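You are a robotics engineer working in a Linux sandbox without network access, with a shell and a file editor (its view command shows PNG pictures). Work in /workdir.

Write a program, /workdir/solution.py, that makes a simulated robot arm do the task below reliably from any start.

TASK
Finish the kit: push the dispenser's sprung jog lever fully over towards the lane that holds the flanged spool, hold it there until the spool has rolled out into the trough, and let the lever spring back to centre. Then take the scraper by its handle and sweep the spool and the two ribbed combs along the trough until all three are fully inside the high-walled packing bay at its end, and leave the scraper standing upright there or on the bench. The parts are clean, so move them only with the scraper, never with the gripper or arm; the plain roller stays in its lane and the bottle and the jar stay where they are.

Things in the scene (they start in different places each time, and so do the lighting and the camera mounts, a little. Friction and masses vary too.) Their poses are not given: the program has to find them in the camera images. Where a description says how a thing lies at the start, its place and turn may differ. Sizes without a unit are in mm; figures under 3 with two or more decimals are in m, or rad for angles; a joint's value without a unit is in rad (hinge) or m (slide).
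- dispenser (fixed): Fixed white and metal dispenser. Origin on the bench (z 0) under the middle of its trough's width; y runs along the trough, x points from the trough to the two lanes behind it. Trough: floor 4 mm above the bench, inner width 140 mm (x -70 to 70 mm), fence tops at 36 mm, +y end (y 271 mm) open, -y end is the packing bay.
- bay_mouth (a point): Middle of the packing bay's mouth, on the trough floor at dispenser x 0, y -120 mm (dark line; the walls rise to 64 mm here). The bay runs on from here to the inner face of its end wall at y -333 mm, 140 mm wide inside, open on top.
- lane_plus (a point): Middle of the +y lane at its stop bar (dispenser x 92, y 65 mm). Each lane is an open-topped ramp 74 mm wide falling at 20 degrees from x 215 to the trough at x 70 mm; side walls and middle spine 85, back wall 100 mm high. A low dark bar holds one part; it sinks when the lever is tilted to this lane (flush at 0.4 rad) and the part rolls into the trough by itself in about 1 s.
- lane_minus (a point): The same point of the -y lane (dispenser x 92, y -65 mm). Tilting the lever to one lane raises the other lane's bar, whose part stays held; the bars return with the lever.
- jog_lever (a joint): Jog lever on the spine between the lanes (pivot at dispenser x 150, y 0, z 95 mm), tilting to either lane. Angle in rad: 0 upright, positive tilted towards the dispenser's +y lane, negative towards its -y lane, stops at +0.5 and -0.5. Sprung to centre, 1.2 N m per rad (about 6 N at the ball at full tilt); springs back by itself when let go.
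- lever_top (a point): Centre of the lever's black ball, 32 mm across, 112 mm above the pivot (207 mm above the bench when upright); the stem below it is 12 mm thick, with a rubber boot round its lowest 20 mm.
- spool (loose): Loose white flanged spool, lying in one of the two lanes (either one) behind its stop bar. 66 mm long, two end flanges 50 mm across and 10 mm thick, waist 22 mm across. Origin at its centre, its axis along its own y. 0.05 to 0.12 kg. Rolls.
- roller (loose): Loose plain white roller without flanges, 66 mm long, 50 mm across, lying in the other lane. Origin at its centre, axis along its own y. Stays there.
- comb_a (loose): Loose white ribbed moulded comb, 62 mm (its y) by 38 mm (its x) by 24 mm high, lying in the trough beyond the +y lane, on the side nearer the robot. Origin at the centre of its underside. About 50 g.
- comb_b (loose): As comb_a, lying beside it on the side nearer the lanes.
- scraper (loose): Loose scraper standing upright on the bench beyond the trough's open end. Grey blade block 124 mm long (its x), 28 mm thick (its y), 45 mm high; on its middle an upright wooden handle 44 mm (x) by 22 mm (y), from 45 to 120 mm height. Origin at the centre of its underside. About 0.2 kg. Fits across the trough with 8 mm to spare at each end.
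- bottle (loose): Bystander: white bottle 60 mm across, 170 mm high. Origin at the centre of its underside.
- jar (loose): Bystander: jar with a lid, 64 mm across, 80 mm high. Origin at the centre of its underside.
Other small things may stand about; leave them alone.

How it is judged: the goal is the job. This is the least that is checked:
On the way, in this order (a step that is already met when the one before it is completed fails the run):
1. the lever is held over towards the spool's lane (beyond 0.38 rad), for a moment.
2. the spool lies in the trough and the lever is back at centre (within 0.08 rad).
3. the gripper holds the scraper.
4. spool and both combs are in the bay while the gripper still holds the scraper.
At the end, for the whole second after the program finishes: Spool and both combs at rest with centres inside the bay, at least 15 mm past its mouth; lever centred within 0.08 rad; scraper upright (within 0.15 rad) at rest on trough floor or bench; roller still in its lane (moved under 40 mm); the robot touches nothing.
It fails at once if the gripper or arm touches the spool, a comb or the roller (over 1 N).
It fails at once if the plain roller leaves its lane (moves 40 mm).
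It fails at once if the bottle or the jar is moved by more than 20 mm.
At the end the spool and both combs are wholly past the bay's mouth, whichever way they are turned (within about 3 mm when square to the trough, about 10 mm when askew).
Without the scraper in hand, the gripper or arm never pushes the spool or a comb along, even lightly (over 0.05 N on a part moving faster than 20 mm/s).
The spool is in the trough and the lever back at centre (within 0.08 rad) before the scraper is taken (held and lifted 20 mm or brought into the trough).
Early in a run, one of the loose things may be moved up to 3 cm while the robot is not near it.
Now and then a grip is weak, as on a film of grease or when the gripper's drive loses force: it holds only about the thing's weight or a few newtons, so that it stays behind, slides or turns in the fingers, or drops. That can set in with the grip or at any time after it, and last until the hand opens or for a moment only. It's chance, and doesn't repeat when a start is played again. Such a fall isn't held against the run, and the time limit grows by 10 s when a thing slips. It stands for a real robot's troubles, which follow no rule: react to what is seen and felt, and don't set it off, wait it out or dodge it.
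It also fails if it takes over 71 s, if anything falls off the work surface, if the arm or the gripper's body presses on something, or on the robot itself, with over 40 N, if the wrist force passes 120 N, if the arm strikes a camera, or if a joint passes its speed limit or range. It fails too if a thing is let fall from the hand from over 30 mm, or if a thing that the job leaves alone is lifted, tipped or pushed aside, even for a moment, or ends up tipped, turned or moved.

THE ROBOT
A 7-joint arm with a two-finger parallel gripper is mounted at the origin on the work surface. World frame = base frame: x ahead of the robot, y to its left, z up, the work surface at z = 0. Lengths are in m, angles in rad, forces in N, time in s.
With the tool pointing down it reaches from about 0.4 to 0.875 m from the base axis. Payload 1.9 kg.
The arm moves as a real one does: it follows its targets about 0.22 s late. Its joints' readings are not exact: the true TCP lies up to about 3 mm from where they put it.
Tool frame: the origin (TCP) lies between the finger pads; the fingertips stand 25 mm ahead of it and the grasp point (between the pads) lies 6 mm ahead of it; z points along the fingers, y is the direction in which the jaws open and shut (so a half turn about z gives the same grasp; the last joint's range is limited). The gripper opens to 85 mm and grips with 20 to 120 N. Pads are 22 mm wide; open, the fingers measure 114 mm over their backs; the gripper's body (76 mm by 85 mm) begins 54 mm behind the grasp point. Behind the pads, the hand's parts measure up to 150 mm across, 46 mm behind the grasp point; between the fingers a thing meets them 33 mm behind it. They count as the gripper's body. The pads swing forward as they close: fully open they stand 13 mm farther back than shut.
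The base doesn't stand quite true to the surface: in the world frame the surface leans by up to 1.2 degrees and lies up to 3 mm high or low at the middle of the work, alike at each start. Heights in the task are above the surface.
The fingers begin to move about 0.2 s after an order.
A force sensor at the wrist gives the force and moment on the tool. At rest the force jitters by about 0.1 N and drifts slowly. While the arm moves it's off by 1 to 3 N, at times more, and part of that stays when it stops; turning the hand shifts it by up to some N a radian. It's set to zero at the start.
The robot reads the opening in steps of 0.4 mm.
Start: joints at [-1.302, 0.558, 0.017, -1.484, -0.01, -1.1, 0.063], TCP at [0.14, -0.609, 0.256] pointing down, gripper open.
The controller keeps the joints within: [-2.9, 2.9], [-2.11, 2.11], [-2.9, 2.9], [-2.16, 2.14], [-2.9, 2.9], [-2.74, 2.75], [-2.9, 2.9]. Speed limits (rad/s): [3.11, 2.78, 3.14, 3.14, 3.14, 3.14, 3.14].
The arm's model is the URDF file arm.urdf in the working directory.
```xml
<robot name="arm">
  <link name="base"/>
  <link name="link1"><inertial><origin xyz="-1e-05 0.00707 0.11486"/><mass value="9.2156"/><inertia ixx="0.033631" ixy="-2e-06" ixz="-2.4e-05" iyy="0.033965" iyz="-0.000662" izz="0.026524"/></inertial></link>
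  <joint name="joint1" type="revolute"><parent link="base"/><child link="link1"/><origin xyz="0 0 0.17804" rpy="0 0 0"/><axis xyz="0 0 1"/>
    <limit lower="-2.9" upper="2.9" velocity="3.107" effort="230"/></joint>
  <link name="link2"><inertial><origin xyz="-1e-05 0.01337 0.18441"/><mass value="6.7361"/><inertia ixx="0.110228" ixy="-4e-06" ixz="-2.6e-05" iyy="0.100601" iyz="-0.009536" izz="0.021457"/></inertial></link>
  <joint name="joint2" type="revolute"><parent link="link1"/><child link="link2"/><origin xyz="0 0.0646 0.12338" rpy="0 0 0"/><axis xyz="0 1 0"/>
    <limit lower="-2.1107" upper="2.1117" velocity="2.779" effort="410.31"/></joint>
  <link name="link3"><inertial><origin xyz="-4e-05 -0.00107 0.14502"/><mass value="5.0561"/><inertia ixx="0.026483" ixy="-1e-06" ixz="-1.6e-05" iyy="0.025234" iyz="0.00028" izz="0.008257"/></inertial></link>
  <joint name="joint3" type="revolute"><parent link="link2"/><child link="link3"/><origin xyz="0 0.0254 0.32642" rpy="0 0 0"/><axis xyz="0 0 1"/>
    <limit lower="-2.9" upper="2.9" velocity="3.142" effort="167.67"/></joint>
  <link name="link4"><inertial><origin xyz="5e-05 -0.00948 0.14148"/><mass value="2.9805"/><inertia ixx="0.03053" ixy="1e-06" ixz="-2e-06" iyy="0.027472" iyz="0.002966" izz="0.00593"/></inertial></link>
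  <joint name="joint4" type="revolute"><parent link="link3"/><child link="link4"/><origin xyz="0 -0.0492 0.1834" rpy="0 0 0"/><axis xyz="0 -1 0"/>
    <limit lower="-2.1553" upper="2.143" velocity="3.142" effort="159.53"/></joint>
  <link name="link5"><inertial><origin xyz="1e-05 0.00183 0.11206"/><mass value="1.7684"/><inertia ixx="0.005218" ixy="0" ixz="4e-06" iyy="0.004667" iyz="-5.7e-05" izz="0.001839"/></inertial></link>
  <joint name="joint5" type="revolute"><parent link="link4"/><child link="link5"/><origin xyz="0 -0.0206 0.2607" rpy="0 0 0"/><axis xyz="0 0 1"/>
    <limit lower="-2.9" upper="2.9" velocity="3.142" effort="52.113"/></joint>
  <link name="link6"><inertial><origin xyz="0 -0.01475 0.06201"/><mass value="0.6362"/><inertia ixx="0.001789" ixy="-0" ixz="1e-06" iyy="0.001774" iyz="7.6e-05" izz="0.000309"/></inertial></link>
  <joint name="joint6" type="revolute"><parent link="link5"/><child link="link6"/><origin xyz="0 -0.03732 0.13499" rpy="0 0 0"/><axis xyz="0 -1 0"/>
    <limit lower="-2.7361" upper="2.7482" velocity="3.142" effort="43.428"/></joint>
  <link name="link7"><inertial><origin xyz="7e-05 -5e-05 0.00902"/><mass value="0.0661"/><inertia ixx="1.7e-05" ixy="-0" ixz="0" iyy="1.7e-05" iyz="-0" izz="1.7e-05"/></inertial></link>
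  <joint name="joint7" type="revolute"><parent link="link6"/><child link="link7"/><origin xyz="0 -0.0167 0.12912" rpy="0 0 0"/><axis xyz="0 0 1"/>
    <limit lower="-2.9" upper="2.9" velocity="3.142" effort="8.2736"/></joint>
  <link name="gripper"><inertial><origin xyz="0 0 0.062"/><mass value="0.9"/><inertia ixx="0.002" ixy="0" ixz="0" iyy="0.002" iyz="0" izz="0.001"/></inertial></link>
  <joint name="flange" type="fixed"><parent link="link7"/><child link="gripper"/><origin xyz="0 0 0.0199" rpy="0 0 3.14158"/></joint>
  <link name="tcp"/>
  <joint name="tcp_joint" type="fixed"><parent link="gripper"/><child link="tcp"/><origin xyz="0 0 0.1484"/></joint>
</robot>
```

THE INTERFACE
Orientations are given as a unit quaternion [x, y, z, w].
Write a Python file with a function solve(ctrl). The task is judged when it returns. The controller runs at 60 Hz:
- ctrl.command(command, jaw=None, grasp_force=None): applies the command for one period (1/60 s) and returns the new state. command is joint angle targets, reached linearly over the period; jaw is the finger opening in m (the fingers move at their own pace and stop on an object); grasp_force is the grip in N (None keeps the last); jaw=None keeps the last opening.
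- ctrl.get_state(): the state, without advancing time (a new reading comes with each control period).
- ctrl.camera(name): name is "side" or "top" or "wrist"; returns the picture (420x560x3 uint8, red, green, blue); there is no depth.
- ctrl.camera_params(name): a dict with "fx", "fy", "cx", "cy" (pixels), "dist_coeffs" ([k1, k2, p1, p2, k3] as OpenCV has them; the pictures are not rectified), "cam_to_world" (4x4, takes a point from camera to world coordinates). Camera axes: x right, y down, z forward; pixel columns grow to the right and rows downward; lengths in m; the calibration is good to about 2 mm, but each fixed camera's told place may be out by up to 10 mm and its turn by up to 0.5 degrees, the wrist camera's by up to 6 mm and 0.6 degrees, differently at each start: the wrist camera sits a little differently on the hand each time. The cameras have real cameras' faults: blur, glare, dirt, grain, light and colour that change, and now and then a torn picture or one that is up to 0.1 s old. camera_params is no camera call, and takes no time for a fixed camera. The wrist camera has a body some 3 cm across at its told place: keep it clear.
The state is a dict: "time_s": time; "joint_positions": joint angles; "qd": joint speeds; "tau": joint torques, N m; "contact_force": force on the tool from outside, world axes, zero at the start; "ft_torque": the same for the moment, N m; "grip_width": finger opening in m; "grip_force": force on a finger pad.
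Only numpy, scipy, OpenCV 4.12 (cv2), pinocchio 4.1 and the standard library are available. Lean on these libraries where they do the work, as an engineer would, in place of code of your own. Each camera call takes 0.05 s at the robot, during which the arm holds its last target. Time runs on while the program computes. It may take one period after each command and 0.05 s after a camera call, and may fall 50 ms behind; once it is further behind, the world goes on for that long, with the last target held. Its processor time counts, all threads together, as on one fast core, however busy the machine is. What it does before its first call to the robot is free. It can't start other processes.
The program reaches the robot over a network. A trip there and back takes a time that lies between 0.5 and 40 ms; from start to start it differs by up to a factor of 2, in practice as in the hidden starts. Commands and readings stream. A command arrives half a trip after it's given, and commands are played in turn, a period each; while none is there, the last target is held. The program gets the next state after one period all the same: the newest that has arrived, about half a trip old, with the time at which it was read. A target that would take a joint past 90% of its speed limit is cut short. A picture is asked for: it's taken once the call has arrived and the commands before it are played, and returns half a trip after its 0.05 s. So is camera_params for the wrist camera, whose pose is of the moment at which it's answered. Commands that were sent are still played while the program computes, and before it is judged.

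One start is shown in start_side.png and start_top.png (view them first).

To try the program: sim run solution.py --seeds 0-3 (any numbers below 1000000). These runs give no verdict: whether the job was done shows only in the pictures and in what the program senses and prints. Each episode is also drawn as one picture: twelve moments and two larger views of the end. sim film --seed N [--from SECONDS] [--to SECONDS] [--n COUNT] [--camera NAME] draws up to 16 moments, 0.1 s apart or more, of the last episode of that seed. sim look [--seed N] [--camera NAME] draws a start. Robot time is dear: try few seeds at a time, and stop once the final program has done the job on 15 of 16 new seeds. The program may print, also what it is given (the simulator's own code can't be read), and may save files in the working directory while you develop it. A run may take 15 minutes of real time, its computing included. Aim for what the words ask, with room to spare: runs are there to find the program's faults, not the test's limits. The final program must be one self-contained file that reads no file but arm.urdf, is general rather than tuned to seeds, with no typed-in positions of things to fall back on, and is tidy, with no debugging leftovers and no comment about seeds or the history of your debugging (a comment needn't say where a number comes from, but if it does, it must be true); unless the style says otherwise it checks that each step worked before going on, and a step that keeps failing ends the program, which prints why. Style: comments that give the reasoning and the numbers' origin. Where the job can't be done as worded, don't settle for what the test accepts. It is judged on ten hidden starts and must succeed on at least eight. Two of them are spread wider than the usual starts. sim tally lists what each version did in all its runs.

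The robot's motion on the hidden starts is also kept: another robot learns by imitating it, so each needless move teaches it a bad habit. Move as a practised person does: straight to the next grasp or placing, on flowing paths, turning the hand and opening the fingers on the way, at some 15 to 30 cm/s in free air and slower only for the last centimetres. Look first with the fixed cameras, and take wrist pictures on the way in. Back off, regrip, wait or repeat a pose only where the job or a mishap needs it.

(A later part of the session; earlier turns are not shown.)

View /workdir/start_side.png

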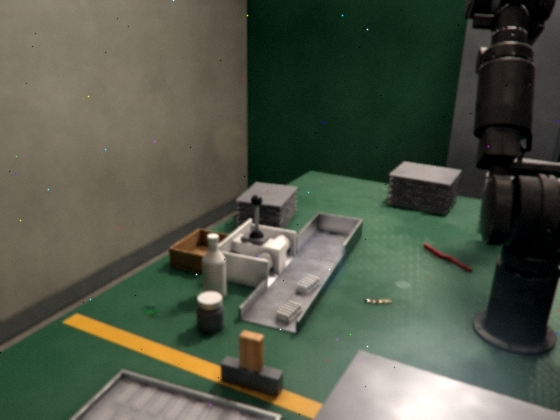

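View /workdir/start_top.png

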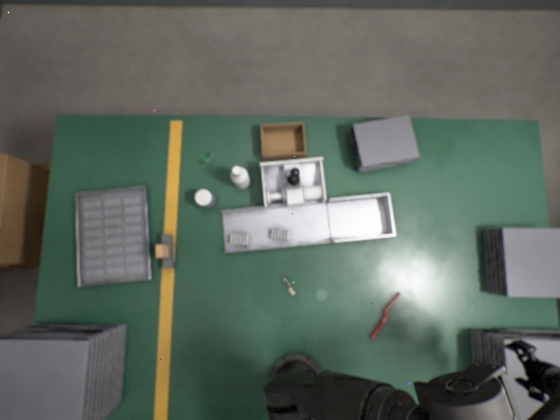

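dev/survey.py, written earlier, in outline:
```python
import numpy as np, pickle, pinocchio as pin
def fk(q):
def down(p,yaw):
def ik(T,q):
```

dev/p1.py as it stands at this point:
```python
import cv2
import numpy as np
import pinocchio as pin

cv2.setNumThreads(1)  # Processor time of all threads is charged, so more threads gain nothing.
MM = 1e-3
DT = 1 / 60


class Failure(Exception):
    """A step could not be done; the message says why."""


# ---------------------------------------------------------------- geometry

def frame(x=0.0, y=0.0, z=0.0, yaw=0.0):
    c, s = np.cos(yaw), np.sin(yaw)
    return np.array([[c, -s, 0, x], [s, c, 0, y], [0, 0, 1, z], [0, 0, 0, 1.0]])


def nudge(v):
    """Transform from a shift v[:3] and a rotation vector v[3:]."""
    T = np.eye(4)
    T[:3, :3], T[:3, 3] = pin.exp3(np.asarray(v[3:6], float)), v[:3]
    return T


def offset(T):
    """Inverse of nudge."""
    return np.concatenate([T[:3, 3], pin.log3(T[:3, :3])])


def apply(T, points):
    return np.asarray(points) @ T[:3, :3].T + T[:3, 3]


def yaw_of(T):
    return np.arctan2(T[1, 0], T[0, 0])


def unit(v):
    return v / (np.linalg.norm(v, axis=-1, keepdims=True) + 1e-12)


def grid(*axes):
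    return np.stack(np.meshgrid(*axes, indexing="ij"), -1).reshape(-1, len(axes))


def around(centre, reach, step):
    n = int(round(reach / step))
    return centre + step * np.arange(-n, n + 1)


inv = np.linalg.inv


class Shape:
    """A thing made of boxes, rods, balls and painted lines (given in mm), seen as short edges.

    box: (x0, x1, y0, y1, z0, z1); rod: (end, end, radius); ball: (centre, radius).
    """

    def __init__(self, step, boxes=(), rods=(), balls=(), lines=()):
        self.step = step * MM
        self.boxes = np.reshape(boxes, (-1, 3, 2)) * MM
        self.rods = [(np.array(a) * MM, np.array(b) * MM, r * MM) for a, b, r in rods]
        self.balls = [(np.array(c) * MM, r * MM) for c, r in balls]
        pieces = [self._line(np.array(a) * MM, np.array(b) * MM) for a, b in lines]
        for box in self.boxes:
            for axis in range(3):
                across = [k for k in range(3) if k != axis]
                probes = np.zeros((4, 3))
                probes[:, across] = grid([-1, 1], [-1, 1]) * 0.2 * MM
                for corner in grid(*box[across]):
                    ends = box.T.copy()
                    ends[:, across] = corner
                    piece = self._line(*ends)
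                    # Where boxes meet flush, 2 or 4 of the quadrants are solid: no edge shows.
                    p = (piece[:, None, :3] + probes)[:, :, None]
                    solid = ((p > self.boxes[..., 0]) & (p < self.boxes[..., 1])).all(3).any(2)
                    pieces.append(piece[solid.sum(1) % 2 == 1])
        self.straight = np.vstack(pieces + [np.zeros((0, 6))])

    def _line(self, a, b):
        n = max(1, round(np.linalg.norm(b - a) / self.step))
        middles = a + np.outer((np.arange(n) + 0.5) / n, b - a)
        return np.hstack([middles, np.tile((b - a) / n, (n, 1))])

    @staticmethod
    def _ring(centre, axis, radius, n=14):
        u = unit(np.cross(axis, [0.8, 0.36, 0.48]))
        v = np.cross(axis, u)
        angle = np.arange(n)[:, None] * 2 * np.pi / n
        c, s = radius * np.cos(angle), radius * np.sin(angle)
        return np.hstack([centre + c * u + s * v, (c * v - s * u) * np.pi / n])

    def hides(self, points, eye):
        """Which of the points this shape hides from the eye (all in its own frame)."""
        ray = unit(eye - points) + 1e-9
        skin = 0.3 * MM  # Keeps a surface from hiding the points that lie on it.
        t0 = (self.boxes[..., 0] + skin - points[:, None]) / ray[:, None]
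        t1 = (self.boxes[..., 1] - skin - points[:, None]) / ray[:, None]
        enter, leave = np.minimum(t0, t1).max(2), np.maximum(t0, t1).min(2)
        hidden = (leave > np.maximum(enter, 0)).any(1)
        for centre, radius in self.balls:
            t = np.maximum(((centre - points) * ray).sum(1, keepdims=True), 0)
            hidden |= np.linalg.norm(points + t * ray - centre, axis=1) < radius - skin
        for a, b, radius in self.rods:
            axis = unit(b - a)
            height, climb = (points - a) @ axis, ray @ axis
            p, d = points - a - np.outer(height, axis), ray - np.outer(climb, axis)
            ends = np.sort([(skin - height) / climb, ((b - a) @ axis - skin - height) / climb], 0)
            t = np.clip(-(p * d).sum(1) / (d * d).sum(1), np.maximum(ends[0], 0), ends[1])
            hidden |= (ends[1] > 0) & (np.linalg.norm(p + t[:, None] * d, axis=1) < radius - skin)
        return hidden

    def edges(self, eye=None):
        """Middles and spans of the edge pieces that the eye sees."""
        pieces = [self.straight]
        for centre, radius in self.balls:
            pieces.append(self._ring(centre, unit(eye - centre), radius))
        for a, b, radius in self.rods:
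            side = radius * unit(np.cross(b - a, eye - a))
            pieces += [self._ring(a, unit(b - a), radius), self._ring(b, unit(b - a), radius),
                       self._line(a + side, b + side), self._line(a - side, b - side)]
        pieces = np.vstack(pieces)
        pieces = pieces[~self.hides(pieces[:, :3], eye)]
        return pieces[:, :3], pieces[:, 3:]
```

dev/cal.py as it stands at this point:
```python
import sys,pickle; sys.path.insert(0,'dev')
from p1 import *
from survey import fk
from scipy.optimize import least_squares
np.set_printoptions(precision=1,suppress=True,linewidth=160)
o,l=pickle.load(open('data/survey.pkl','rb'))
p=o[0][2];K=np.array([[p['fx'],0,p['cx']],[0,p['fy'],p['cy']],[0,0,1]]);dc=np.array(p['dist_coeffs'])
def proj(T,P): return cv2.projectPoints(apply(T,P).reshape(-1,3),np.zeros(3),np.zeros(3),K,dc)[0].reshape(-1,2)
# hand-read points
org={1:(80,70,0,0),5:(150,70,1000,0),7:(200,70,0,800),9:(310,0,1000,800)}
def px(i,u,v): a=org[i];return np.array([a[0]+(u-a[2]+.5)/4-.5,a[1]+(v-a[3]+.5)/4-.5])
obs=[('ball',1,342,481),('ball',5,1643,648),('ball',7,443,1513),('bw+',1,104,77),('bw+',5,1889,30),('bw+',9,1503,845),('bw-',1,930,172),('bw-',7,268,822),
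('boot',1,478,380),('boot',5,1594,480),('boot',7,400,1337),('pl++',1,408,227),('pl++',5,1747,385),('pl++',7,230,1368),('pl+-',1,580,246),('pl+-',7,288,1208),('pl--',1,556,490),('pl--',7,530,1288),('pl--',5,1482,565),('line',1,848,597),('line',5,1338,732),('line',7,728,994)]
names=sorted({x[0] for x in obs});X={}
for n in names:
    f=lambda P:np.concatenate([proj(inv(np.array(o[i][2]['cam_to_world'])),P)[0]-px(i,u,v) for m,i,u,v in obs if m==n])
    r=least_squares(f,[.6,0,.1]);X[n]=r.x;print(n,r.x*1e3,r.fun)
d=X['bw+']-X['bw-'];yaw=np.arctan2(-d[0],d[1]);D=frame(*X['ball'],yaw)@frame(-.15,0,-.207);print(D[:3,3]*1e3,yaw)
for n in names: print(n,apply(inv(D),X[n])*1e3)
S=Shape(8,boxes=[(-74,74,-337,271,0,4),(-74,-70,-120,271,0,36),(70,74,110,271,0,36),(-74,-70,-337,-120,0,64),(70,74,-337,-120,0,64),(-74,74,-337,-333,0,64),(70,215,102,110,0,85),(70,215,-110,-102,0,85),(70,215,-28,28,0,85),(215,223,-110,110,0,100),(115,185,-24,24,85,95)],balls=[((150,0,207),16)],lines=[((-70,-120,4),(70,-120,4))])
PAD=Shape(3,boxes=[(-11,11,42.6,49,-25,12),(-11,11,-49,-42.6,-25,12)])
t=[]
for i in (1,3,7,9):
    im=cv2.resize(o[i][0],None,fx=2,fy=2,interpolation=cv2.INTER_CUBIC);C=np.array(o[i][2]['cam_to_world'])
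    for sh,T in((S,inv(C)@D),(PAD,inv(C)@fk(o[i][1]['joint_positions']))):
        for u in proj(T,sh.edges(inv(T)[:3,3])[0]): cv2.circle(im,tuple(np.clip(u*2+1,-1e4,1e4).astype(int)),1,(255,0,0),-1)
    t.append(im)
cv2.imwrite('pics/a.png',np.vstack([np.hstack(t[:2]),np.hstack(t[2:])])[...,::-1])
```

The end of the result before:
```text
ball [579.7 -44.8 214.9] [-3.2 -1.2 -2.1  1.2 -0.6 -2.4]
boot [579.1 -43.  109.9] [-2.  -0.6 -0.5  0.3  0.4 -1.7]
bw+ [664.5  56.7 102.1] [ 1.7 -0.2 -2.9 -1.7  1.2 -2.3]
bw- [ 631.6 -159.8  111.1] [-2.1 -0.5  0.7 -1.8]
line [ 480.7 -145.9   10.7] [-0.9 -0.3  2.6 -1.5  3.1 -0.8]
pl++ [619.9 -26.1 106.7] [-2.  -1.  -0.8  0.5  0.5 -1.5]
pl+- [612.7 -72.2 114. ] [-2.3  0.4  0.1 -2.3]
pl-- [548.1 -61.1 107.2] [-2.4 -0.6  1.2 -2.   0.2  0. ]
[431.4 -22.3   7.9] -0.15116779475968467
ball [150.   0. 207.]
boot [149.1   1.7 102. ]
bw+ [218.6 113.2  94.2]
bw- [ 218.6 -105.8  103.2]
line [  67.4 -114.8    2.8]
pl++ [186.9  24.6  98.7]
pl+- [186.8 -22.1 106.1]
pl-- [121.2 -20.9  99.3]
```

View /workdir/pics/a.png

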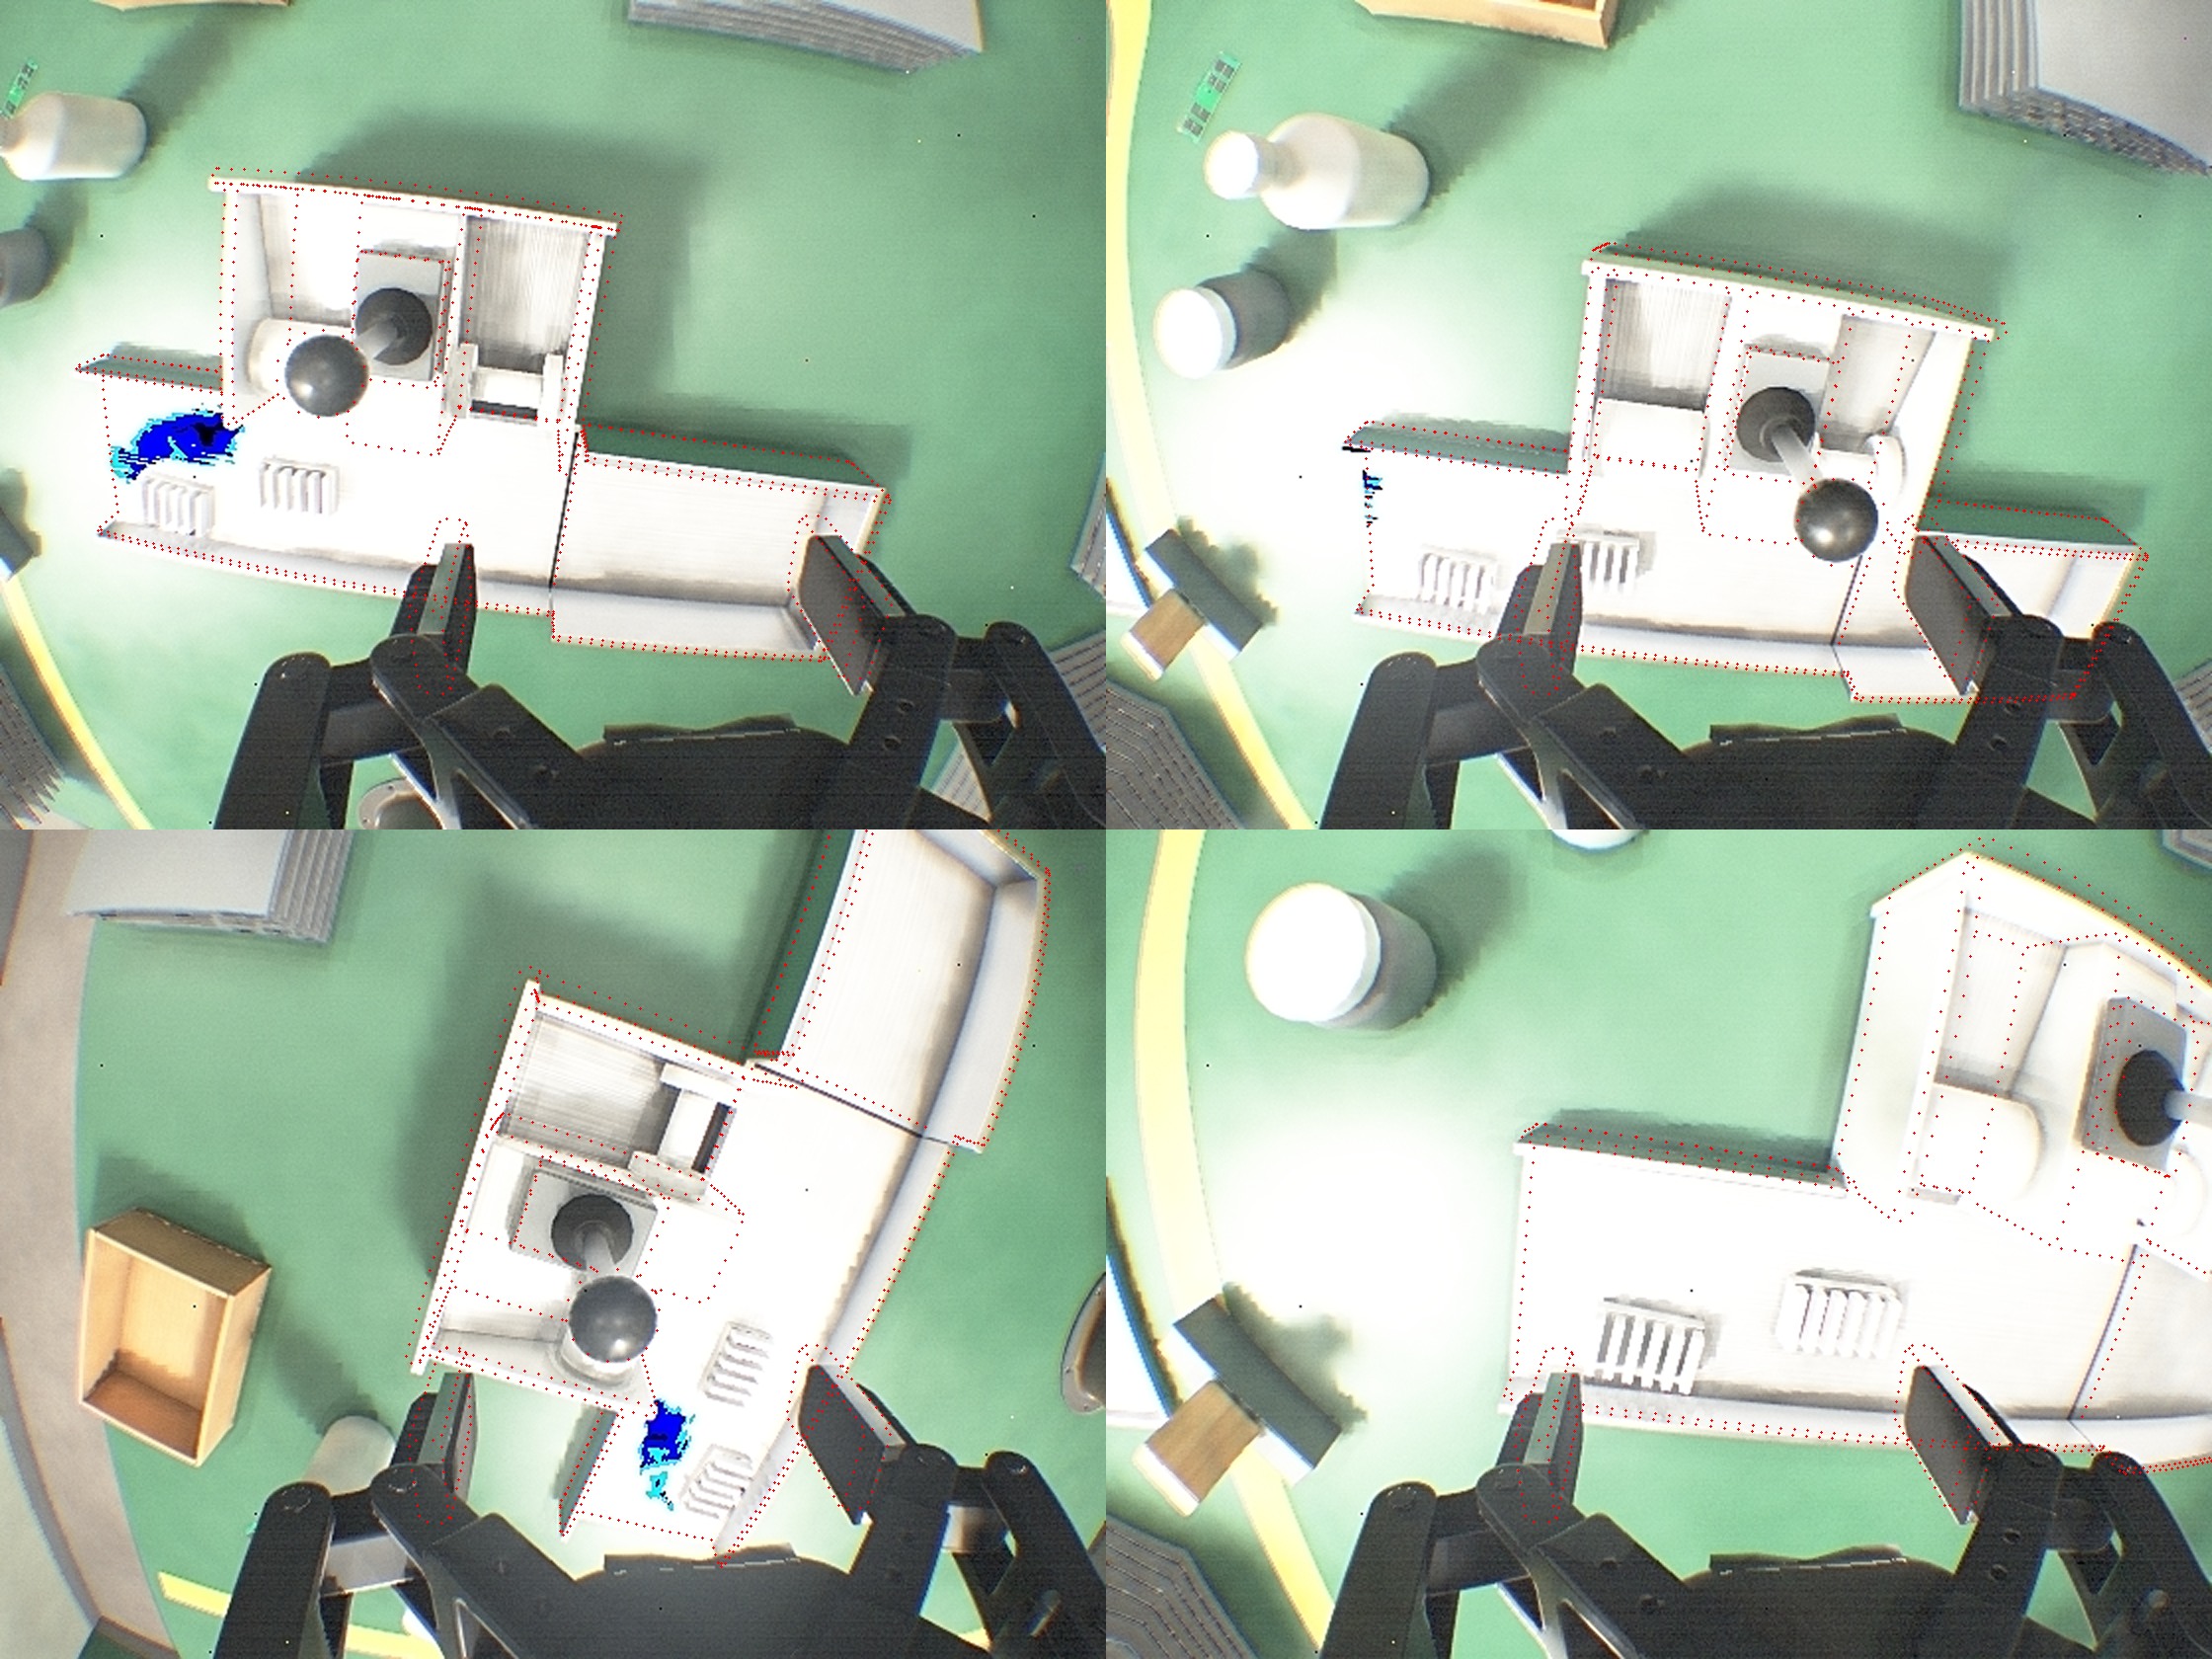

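```bash
cd /workdir; python - <<'E'
s=open('dev/p1.py').read()
s=s.replace('''    box: (x0, x1, y0, y1, z0, z1); rod: (end, end, radius); ball: (centre, radius).
''','''    box: (x0, x1, y0, y1, z0, z1); rod: (end, end, radius); ball: (centre, radius).
    Blinds are boxes that hide what is behind them but whose own edges are not looked for.
''').replace("balls=(), lines=()):","balls=(), lines=(), blinds=()):").replace("np.reshape(boxes, (-1, 3, 2))","np.reshape([*boxes, *blinds], (-1, 3, 2))").replace("for box in self.boxes:","for box in self.boxes[:len(boxes)]:").replace("def edges(self, eye=None)","def edges(self, eye)")
open('dev/p1.py','w').write(s)
E
cat > dev/p2.py <<'E'


# Sizes are the task's. Those it leaves out (wall thicknesses, the lever's plate, the height of
# the ramps, the combs' ribs, lid and neck) were read off wrist pictures.
DISPENSER = Shape(
    30,
    boxes=[(-74, 74, -337, 271, 0, 4), (-74, -70, -120, 271, 0, 36), (70, 74, 110, 271, 0, 36),
           (-74, -70, -337, -120, 0, 64), (70, 74, -337, -120, 0, 64), (-74, 74, -337, -333, 0, 64),
           (70, 212, 102, 108, 0, 85), (70, 212, -108, -102, 0, 85), (70, 212, -28, 28, 0, 85),
           (212, 218, -109, 109, 0, 100), (118, 186, -23, 23, 85, 97)],
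    blinds=[(75, 140, -103, 103, 0, 66), (140, 213, -103, 103, 0, 60)],
    lines=[((-70, -120, 4), (70, -120, 4))])
LEVER = Shape(20, balls=[((0, 0, 112), 16)], rods=[((0, 0, 22), (0, 0, 100), 6)])
SCRAPER = Shape(13, boxes=[(-62, 62, -14, 14, 0, 45), (-22, 22, -11, 11, 45, 120)])
JAR = Shape(16, rods=[((0, 0, 0), (0, 0, 64), 32), ((0, 0, 66), (0, 0, 80), 31)])
BOTTLE = Shape(20, rods=[((0, 0, 0), (0, 0, 110), 30), ((0, 0, 135), (0, 0, 170), 13)])
COMB = Shape(13, boxes=[(-19, 19, -31, 31, 0, 12)]
             + [(-19, 19, y - 3, y + 3, 12, 24) for y in (-26, -13, 0, 13, 26)])
SPOOL = Shape(12, rods=[((0, -33, 0), (0, -23, 0), 25), ((0, 23, 0), (0, 33, 0), 25),
                        ((0, -23, 0), (0, 23, 0), 11)])
ROLLER = Shape(12, rods=[((0, -33, 0), (0, 33, 0), 25)])
# The fully open pads in the tool frame: tips 25 - 13 mm ahead of the TCP.
OPEN_PADS = Shape(5, boxes=[(-11, 11, 42.6, 50, -25, 12), (-11, 11, -50, -42.6, -25, 12)],
                  blinds=[(-12, 12, -60, 60, -30, -18), (-12, 7, 49, 57, -25, 12),
                          (-12, 7, -57, -49, -25, 12)])


# ---------------------------------------------------------------- vision
# Exposure runs from near black to burnt out and the parts are white on bright metal, so things
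# are recognised by their edges and not by brightness.

class View:
    """One picture with its calibration. A wrist view also knows the hand's pose and motion."""

    def __init__(self, name, image, params, told, tool=None, twist=np.zeros(6), jaw=0.0):
        self.name, self.params, self.told = name, params, told
        self.tool, self.twist = tool, twist
        # The median takes out dead pixels, the blur some of the grain.
        self.image = cv2.GaussianBlur(cv2.medianBlur(image, 3).astype(np.float32), (0, 0), 0.7)
        self._fields = {}
        if tool is not None:
            w = jaw / 2 / MM
            tip = 27 - 13 * (w / 42.5) ** 2
            self.hand = Shape(1, blinds=[(-14, 14, w, w + 18, -40, tip),
                                         (-14, 14, -w - 18, -w, -40, tip),
                                         (-22, 22, -w - 36, w + 36, -150, tip - 40)])

    def project(self, points):
        """Pixels of points in the camera frame, and which of them are in the picture."""
        p = self.params
        k1, k2, p1, p2, k3 = map(float, p["dist_coeffs"])
        z = np.maximum(points[..., 2], 1e-3)
        x, y = np.clip(points[..., 0] / z, -2, 2), np.clip(points[..., 1] / z, -2, 2)
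        r2 = x * x + y * y
        gain = 1 + r2 * (k1 + r2 * (k2 + r2 * k3)) + 2 * (p1 * y + p2 * x)
        u = float(p["fx"]) * (x * gain + p2 * r2) + float(p["cx"])
        v = float(p["fy"]) * (y * gain + p1 * r2) + float(p["cy"])
        h, w = self.image.shape[:2]
        # Far off axis the distortion polynomial folds back into the picture.
        inside = (r2 < 2) & (u > 3) & (u < w - 4) & (v > 3) & (v < h - 4)
        return np.stack([u, v], -1), inside

    def outline(self, shape, pose, others=()):
        """Visible edge pieces of a shape, in the camera frame like the poses given."""
        points, spans = shape.edges(inv(pose)[:3, 3])
        points, spans = apply(pose, points), spans @ pose[:3, :3].T
        for other, other_pose in others:
            back = inv(other_pose)
            seen = ~other.hides(apply(back, points), back[:3, 3])
            points, spans = points[seen], spans[seen]
        (a, b), inside = self.project(np.stack([points - spans / 2, points + spans / 2]))
        keep = inside.all(0) & (np.linalg.norm(b - a, axis=1) > 1)
        return points[keep], (b - a)[keep]

    def field(self, blur):
        """Edge direction at each pixel as a doubled-angle vector, of length 1 on clear edges.

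        Doubling the angle makes light-to-dark and dark-to-light alike, and clutter averages to 0.
        """
        if not self._fields:
            gx, gy = (cv2.Sobel(self.image, -1, i, 1 - i, scale=1 / 8) for i in (1, 0))
            xx, yy, xy = (cv2.transform(g, np.ones((1, 3))) for g in (gx * gx, gy * gy, gx * gy))
            total = xx + yy + float(12 * np.median((xx + yy)[::8, ::8]) + 4)
            self._fields[0] = cv2.merge([(xx - yy) / total, 2 * xy / total])
        if blur not in self._fields:
            self._fields[blur] = cv2.GaussianBlur(self._fields[0], (0, 0), blur)
        return self._fields[blur]

    def agreement(self, points, spans, shifts, blur=0):
        """How well the picture bears out an outline (-1 to 1), for each shift of it."""
        if len(points) < 4:
            return np.zeros(len(shifts))
        pixels, _ = self.project(points.astype(np.float32) + shifts.astype(np.float32)[:, None])
        tx, ty = unit(spans).T
        length = np.linalg.norm(spans, axis=1)
        wanted = np.stack([ty * ty - tx * tx, -2 * tx * ty], 1) * (length / length.sum())[:, None]
        return sample(self.field(blur), pixels).reshape(len(shifts), -1) @ wanted.ravel()

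    def nearest_edges(self, points, spans, reach):
        """For each piece: the picture's edge within reach (px), its normal and its clearness."""
        pixels, _ = self.project(points)
        normals = unit(spans)[:, ::-1] * [1, -1]
        steps = np.arange(-reach - 1, reach + 1.25, 0.5)
        across = pixels[:, None] + steps[:, None] * normals[:, None]
        profile = sum(sample(self.image, across + k * spans[:, None], cv2.BORDER_REPLICATE)
                      for k in (-0.3, 0, 0.3)) / 3
        slope = np.linalg.norm(profile[:, 2:] - profile[:, :-2], axis=2)
        left, mid, right = slope[:, :-2], slope[:, 1:-1], slope[:, 2:]
        steps = steps[2:-2]
        merit = np.sqrt(mid) * ((mid > left) & (mid >= right)) * np.exp(-0.7 * (steps / reach) ** 2)
        at = np.arange(len(points)), merit.argmax(1)
        left, mid, right = left[at], mid[at], right[at]
        shift = steps[at[1]] + 0.25 * np.clip((right - left) / (2 * mid - left - right + 1e-6), -1, 1)
        faint = 2 + 0.15 * np.percentile(mid, 80)
        clear = (merit[at] > 0) * mid ** 2 / (mid ** 2 + faint ** 2)
        return pixels + shift[:, None] * normals, normals, clear


def sample(image, pixels, border=cv2.BORDER_CONSTANT):
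    return cv2.remap(image, pixels.astype(np.float32), None, cv2.INTER_LINEAR, borderMode=border)


def fit(view, layout, mean, cov, reaches, start=None, others=()):
    """Kalman update of the parameters (mean, cov) from the edges in one view.

    layout(parameters) lists (shape, pose in the camera frame). Edges are matched anew for each of
    the shrinking reaches (px). Returns the new mean and cov and the share of edges that fitted.
    """
    x = (mean if start is None else start).copy()
    prior = inv(cov)
    eps = 1e-5
    for reach in reaches:
        things = layout(x)
        varied = [layout(x + eps * e) for e in np.eye(len(x))]
        rows, misses, weights = [], [], []
        for i, (shape, pose) in enumerate(things):
            points, spans = view.outline(shape, pose, [*things[:i], *things[i + 1:], *others])
            if len(points) < 4:
                continue
            found, normals, clear = view.nearest_edges(points, spans, reach)
            moves = np.array([v[i][1] for v in varied]) @ inv(pose)
            moved, _ = view.project(points @ moves[:, :3, :3].transpose(0, 2, 1) + moves[:, None, :3, 3])
            pixels, _ = view.project(points)
            rows.append(((moved - pixels) * normals).sum(2).T / eps)
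            misses.append(((found - pixels) * normals).sum(1))
            weights.append(clear)
        if not rows:
            return mean, cov, 0.0
        J, miss, clear = np.vstack(rows), np.concatenate(misses), np.concatenate(weights)
        # Errors along an edge go together, so a picture counts as at most 40 readings of 1 px.
        worth = min(1, 40 / (clear.sum() + 1e-6))
        step = np.zeros(len(x))
        for scale in (reach, reach / 2, reach / 3, reach / 3):
            w = worth * clear / (1 + ((miss - J @ step) / scale) ** 2) ** 2
            information = prior + (J.T * w) @ J
            step = np.linalg.solve(information, J.T @ (w * miss) + prior @ (mean - x))
        x += step
    share = (clear * (np.abs(miss - J @ step) < 1.2)).sum() / len(clear)
    return x, inv(information), share
E
cat > dev/cal.py <<'E'
import sys,pickle; sys.path.insert(0,'dev')
exec(open('dev/p1.py').read()+open('dev/p2.py').read())
from survey import fk
np.set_printoptions(precision=1,suppress=True,linewidth=160)
o,l=pickle.load(open('data/survey.pkl','rb'))
def draw(im,v,things,f=2):
    for sh,T in things:
        p,s=v.outline(sh,T);u=v.project(p)[0]
        for a,b in zip(u-s*.25,u+s*.25): cv2.line(im,tuple(((a+.5)*f*16-8).astype(int)),tuple(((b+.5)*f*16-8).astype(int)),(255,0,0),1,cv2.LINE_AA,4)
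t=[];A=[]
for i in range(12):
    d=pickle.load(open(f'data/s{i}.pkl','rb'));C=np.array(d['wrist_p']['cam_to_world']);T=fk(d['state']['joint_positions'])
    v=View('wrist',d['wrist'][0],d['wrist_p'],C)
    lay=lambda x:[(OPEN_PADS,inv(C@nudge(x))@T)]
    x,c,q=fit(v,lay,np.zeros(6),np.diag([.003]*3+[.005]*3)**2,(16,12,8,4,3))
    print(i,x*1e3,q);A.append(x)
    im=cv2.resize(d['wrist'][0],None,fx=3,fy=3,interpolation=cv2.INTER_CUBIC);draw(im,v,lay(x),3);t.append(im[720:1080,540:1440])
print(np.mean(A,0)*1e3)
cv2.imwrite('pics/b.png',np.vstack([np.hstack(t[i:i+2]) for i in range(0,8,2)])[...,::-1])
D0=frame(.4314,-.0223,0,-.151)
m=np.zeros(12);c=np.diag([.02,.02,.004,.015,.015,.05]+[.003]*3+[.005]*3)**2
from scipy.linalg import block_diag
t=[]
for i in (1,3,5,7,9,11,13):
    C=np.array(o[i][2]['cam_to_world']);T=fk(o[i][1]['joint_positions']);v=View('wrist',o[i][0],o[i][2],C,T,jaw=.085)
    def lay(x):
        P=inv(C@nudge(x[6:12]+x[12:18]))@D0@nudge(x[:6]);return [(DISPENSER,P),(LEVER,P@frame(.15,0,.095))]
    x,cc,q=fit(v,lay,np.r_[m,np.zeros(6)],block_diag(c,np.diag([.001]*3+[.002]*3)**2),(12,7,4,3),others=[(v.hand,inv(C)@T)])
    m=x[:12];c=cc[:12,:12];print(x*1e3,round(q,2))
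    im=cv2.resize(o[i][0],None,fx=2,fy=2,interpolation=cv2.INTER_CUBIC);draw(im,v,lay(x));t.append(im)
print(np.sqrt(np.diag(c))*1e3)
cv2.imwrite('pics/a.png',np.vstack([np.hstack([t[0],t[2]]),np.hstack(t[3:5])])[...,::-1])
E
python dev/cal.py
```

View /workdir/pics/a.png

View /workdir/pics/b.png

```text
0 [-3.2 -1.7 -0.7  0.8 -0.9  0.3] 0.52507293
1 [ 2.7 -0.7 -0.2  0.6  1.2  0.2] 0.59834754
2 [-1.2 -5.1 -0.9  2.2  0.8  1.4] 0.6273476
3 [-1.4  1.1  1.4  0.1 -0.7  0.2] 0.49270412
4 [-0.9  3.6 -3.  -1.6  1.5  1.6] 0.522008
5 [-2.4  5.1 -1.2 -1.8 -0.3  1.3] 0.53993523
6 [-2.4  0.4  4.4  0.7 -1.   0.7] 0.49291605
7 [ 0.4  1.   0.7  0.1 -0.1  0.1] 0.50023746
8 [ 1.2 -0.9  1.5  0.7  1.7  1.3] 0.5099207
9 [-3.4  0.8  0.7 -0.2 -1.4  0.3] 0.4891101
10 [ 2.5 -0.9 -3.5  0.1  2.4  0.6] 0.45957747
11 [-2.6 -2.9 -2.5  0.8  0.1  0.9] 0.45880413
[-0.9 -0.  -0.3  0.2  0.3  0.7]
[  0.2   0.3   1.5  11.2 -10.2  11.2   0.   -0.3   0.8  -0.8   1.2   0.5   0.   -0.    0.1  -0.1   0.2   0.1] 0.45
[-0.6  0.7  1.4 12.5 -8.1 13.8  0.  -0.3  0.7 -1.   2.2 -0.3  0.5 -0.  -0.2  0.2  1.   0.6] 0.46
[ 0.5  0.5  2.6  8.4 -1.9 14.2 -1.2 -3.1  0.5 -4.5  5.7  1.2 -0.2 -0.3  0.7  0.3  0.6  0.9] 0.29
[ 0.7  1.7  2.4 10.7 -2.7 14.3 -1.5 -3.2  0.4 -2.5  4.9  0.5 -0.1 -0.4 -0.2  1.   0.2 -0.4] 0.4
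[ 0.6  2.4  2.5 11.8 -2.1 12.7 -1.  -3.1  0.4 -2.1  3.9  2.   1.2 -0.   0.   0.4  1.2  0.6] 0.44
[ 0.6  2.1  2.3 10.3 -2.4 13.3 -1.4 -3.1  0.3 -2.1  5.5  2.1  0.3  0.1 -0.7  0.1  1.1  0.4] 0.55
[ 0.5  2.   2.3  9.5 -2.1 13.9 -1.5 -3.1  0.3 -2.5  6.4  1.8  0.5  0.1 -0.4 -0.3  1.   0. ] 0.62
[0.8 0.8 2.4 2.5 2.7 2.4 0.9 1.2 2.3 2.5 2.2 2.2]
```

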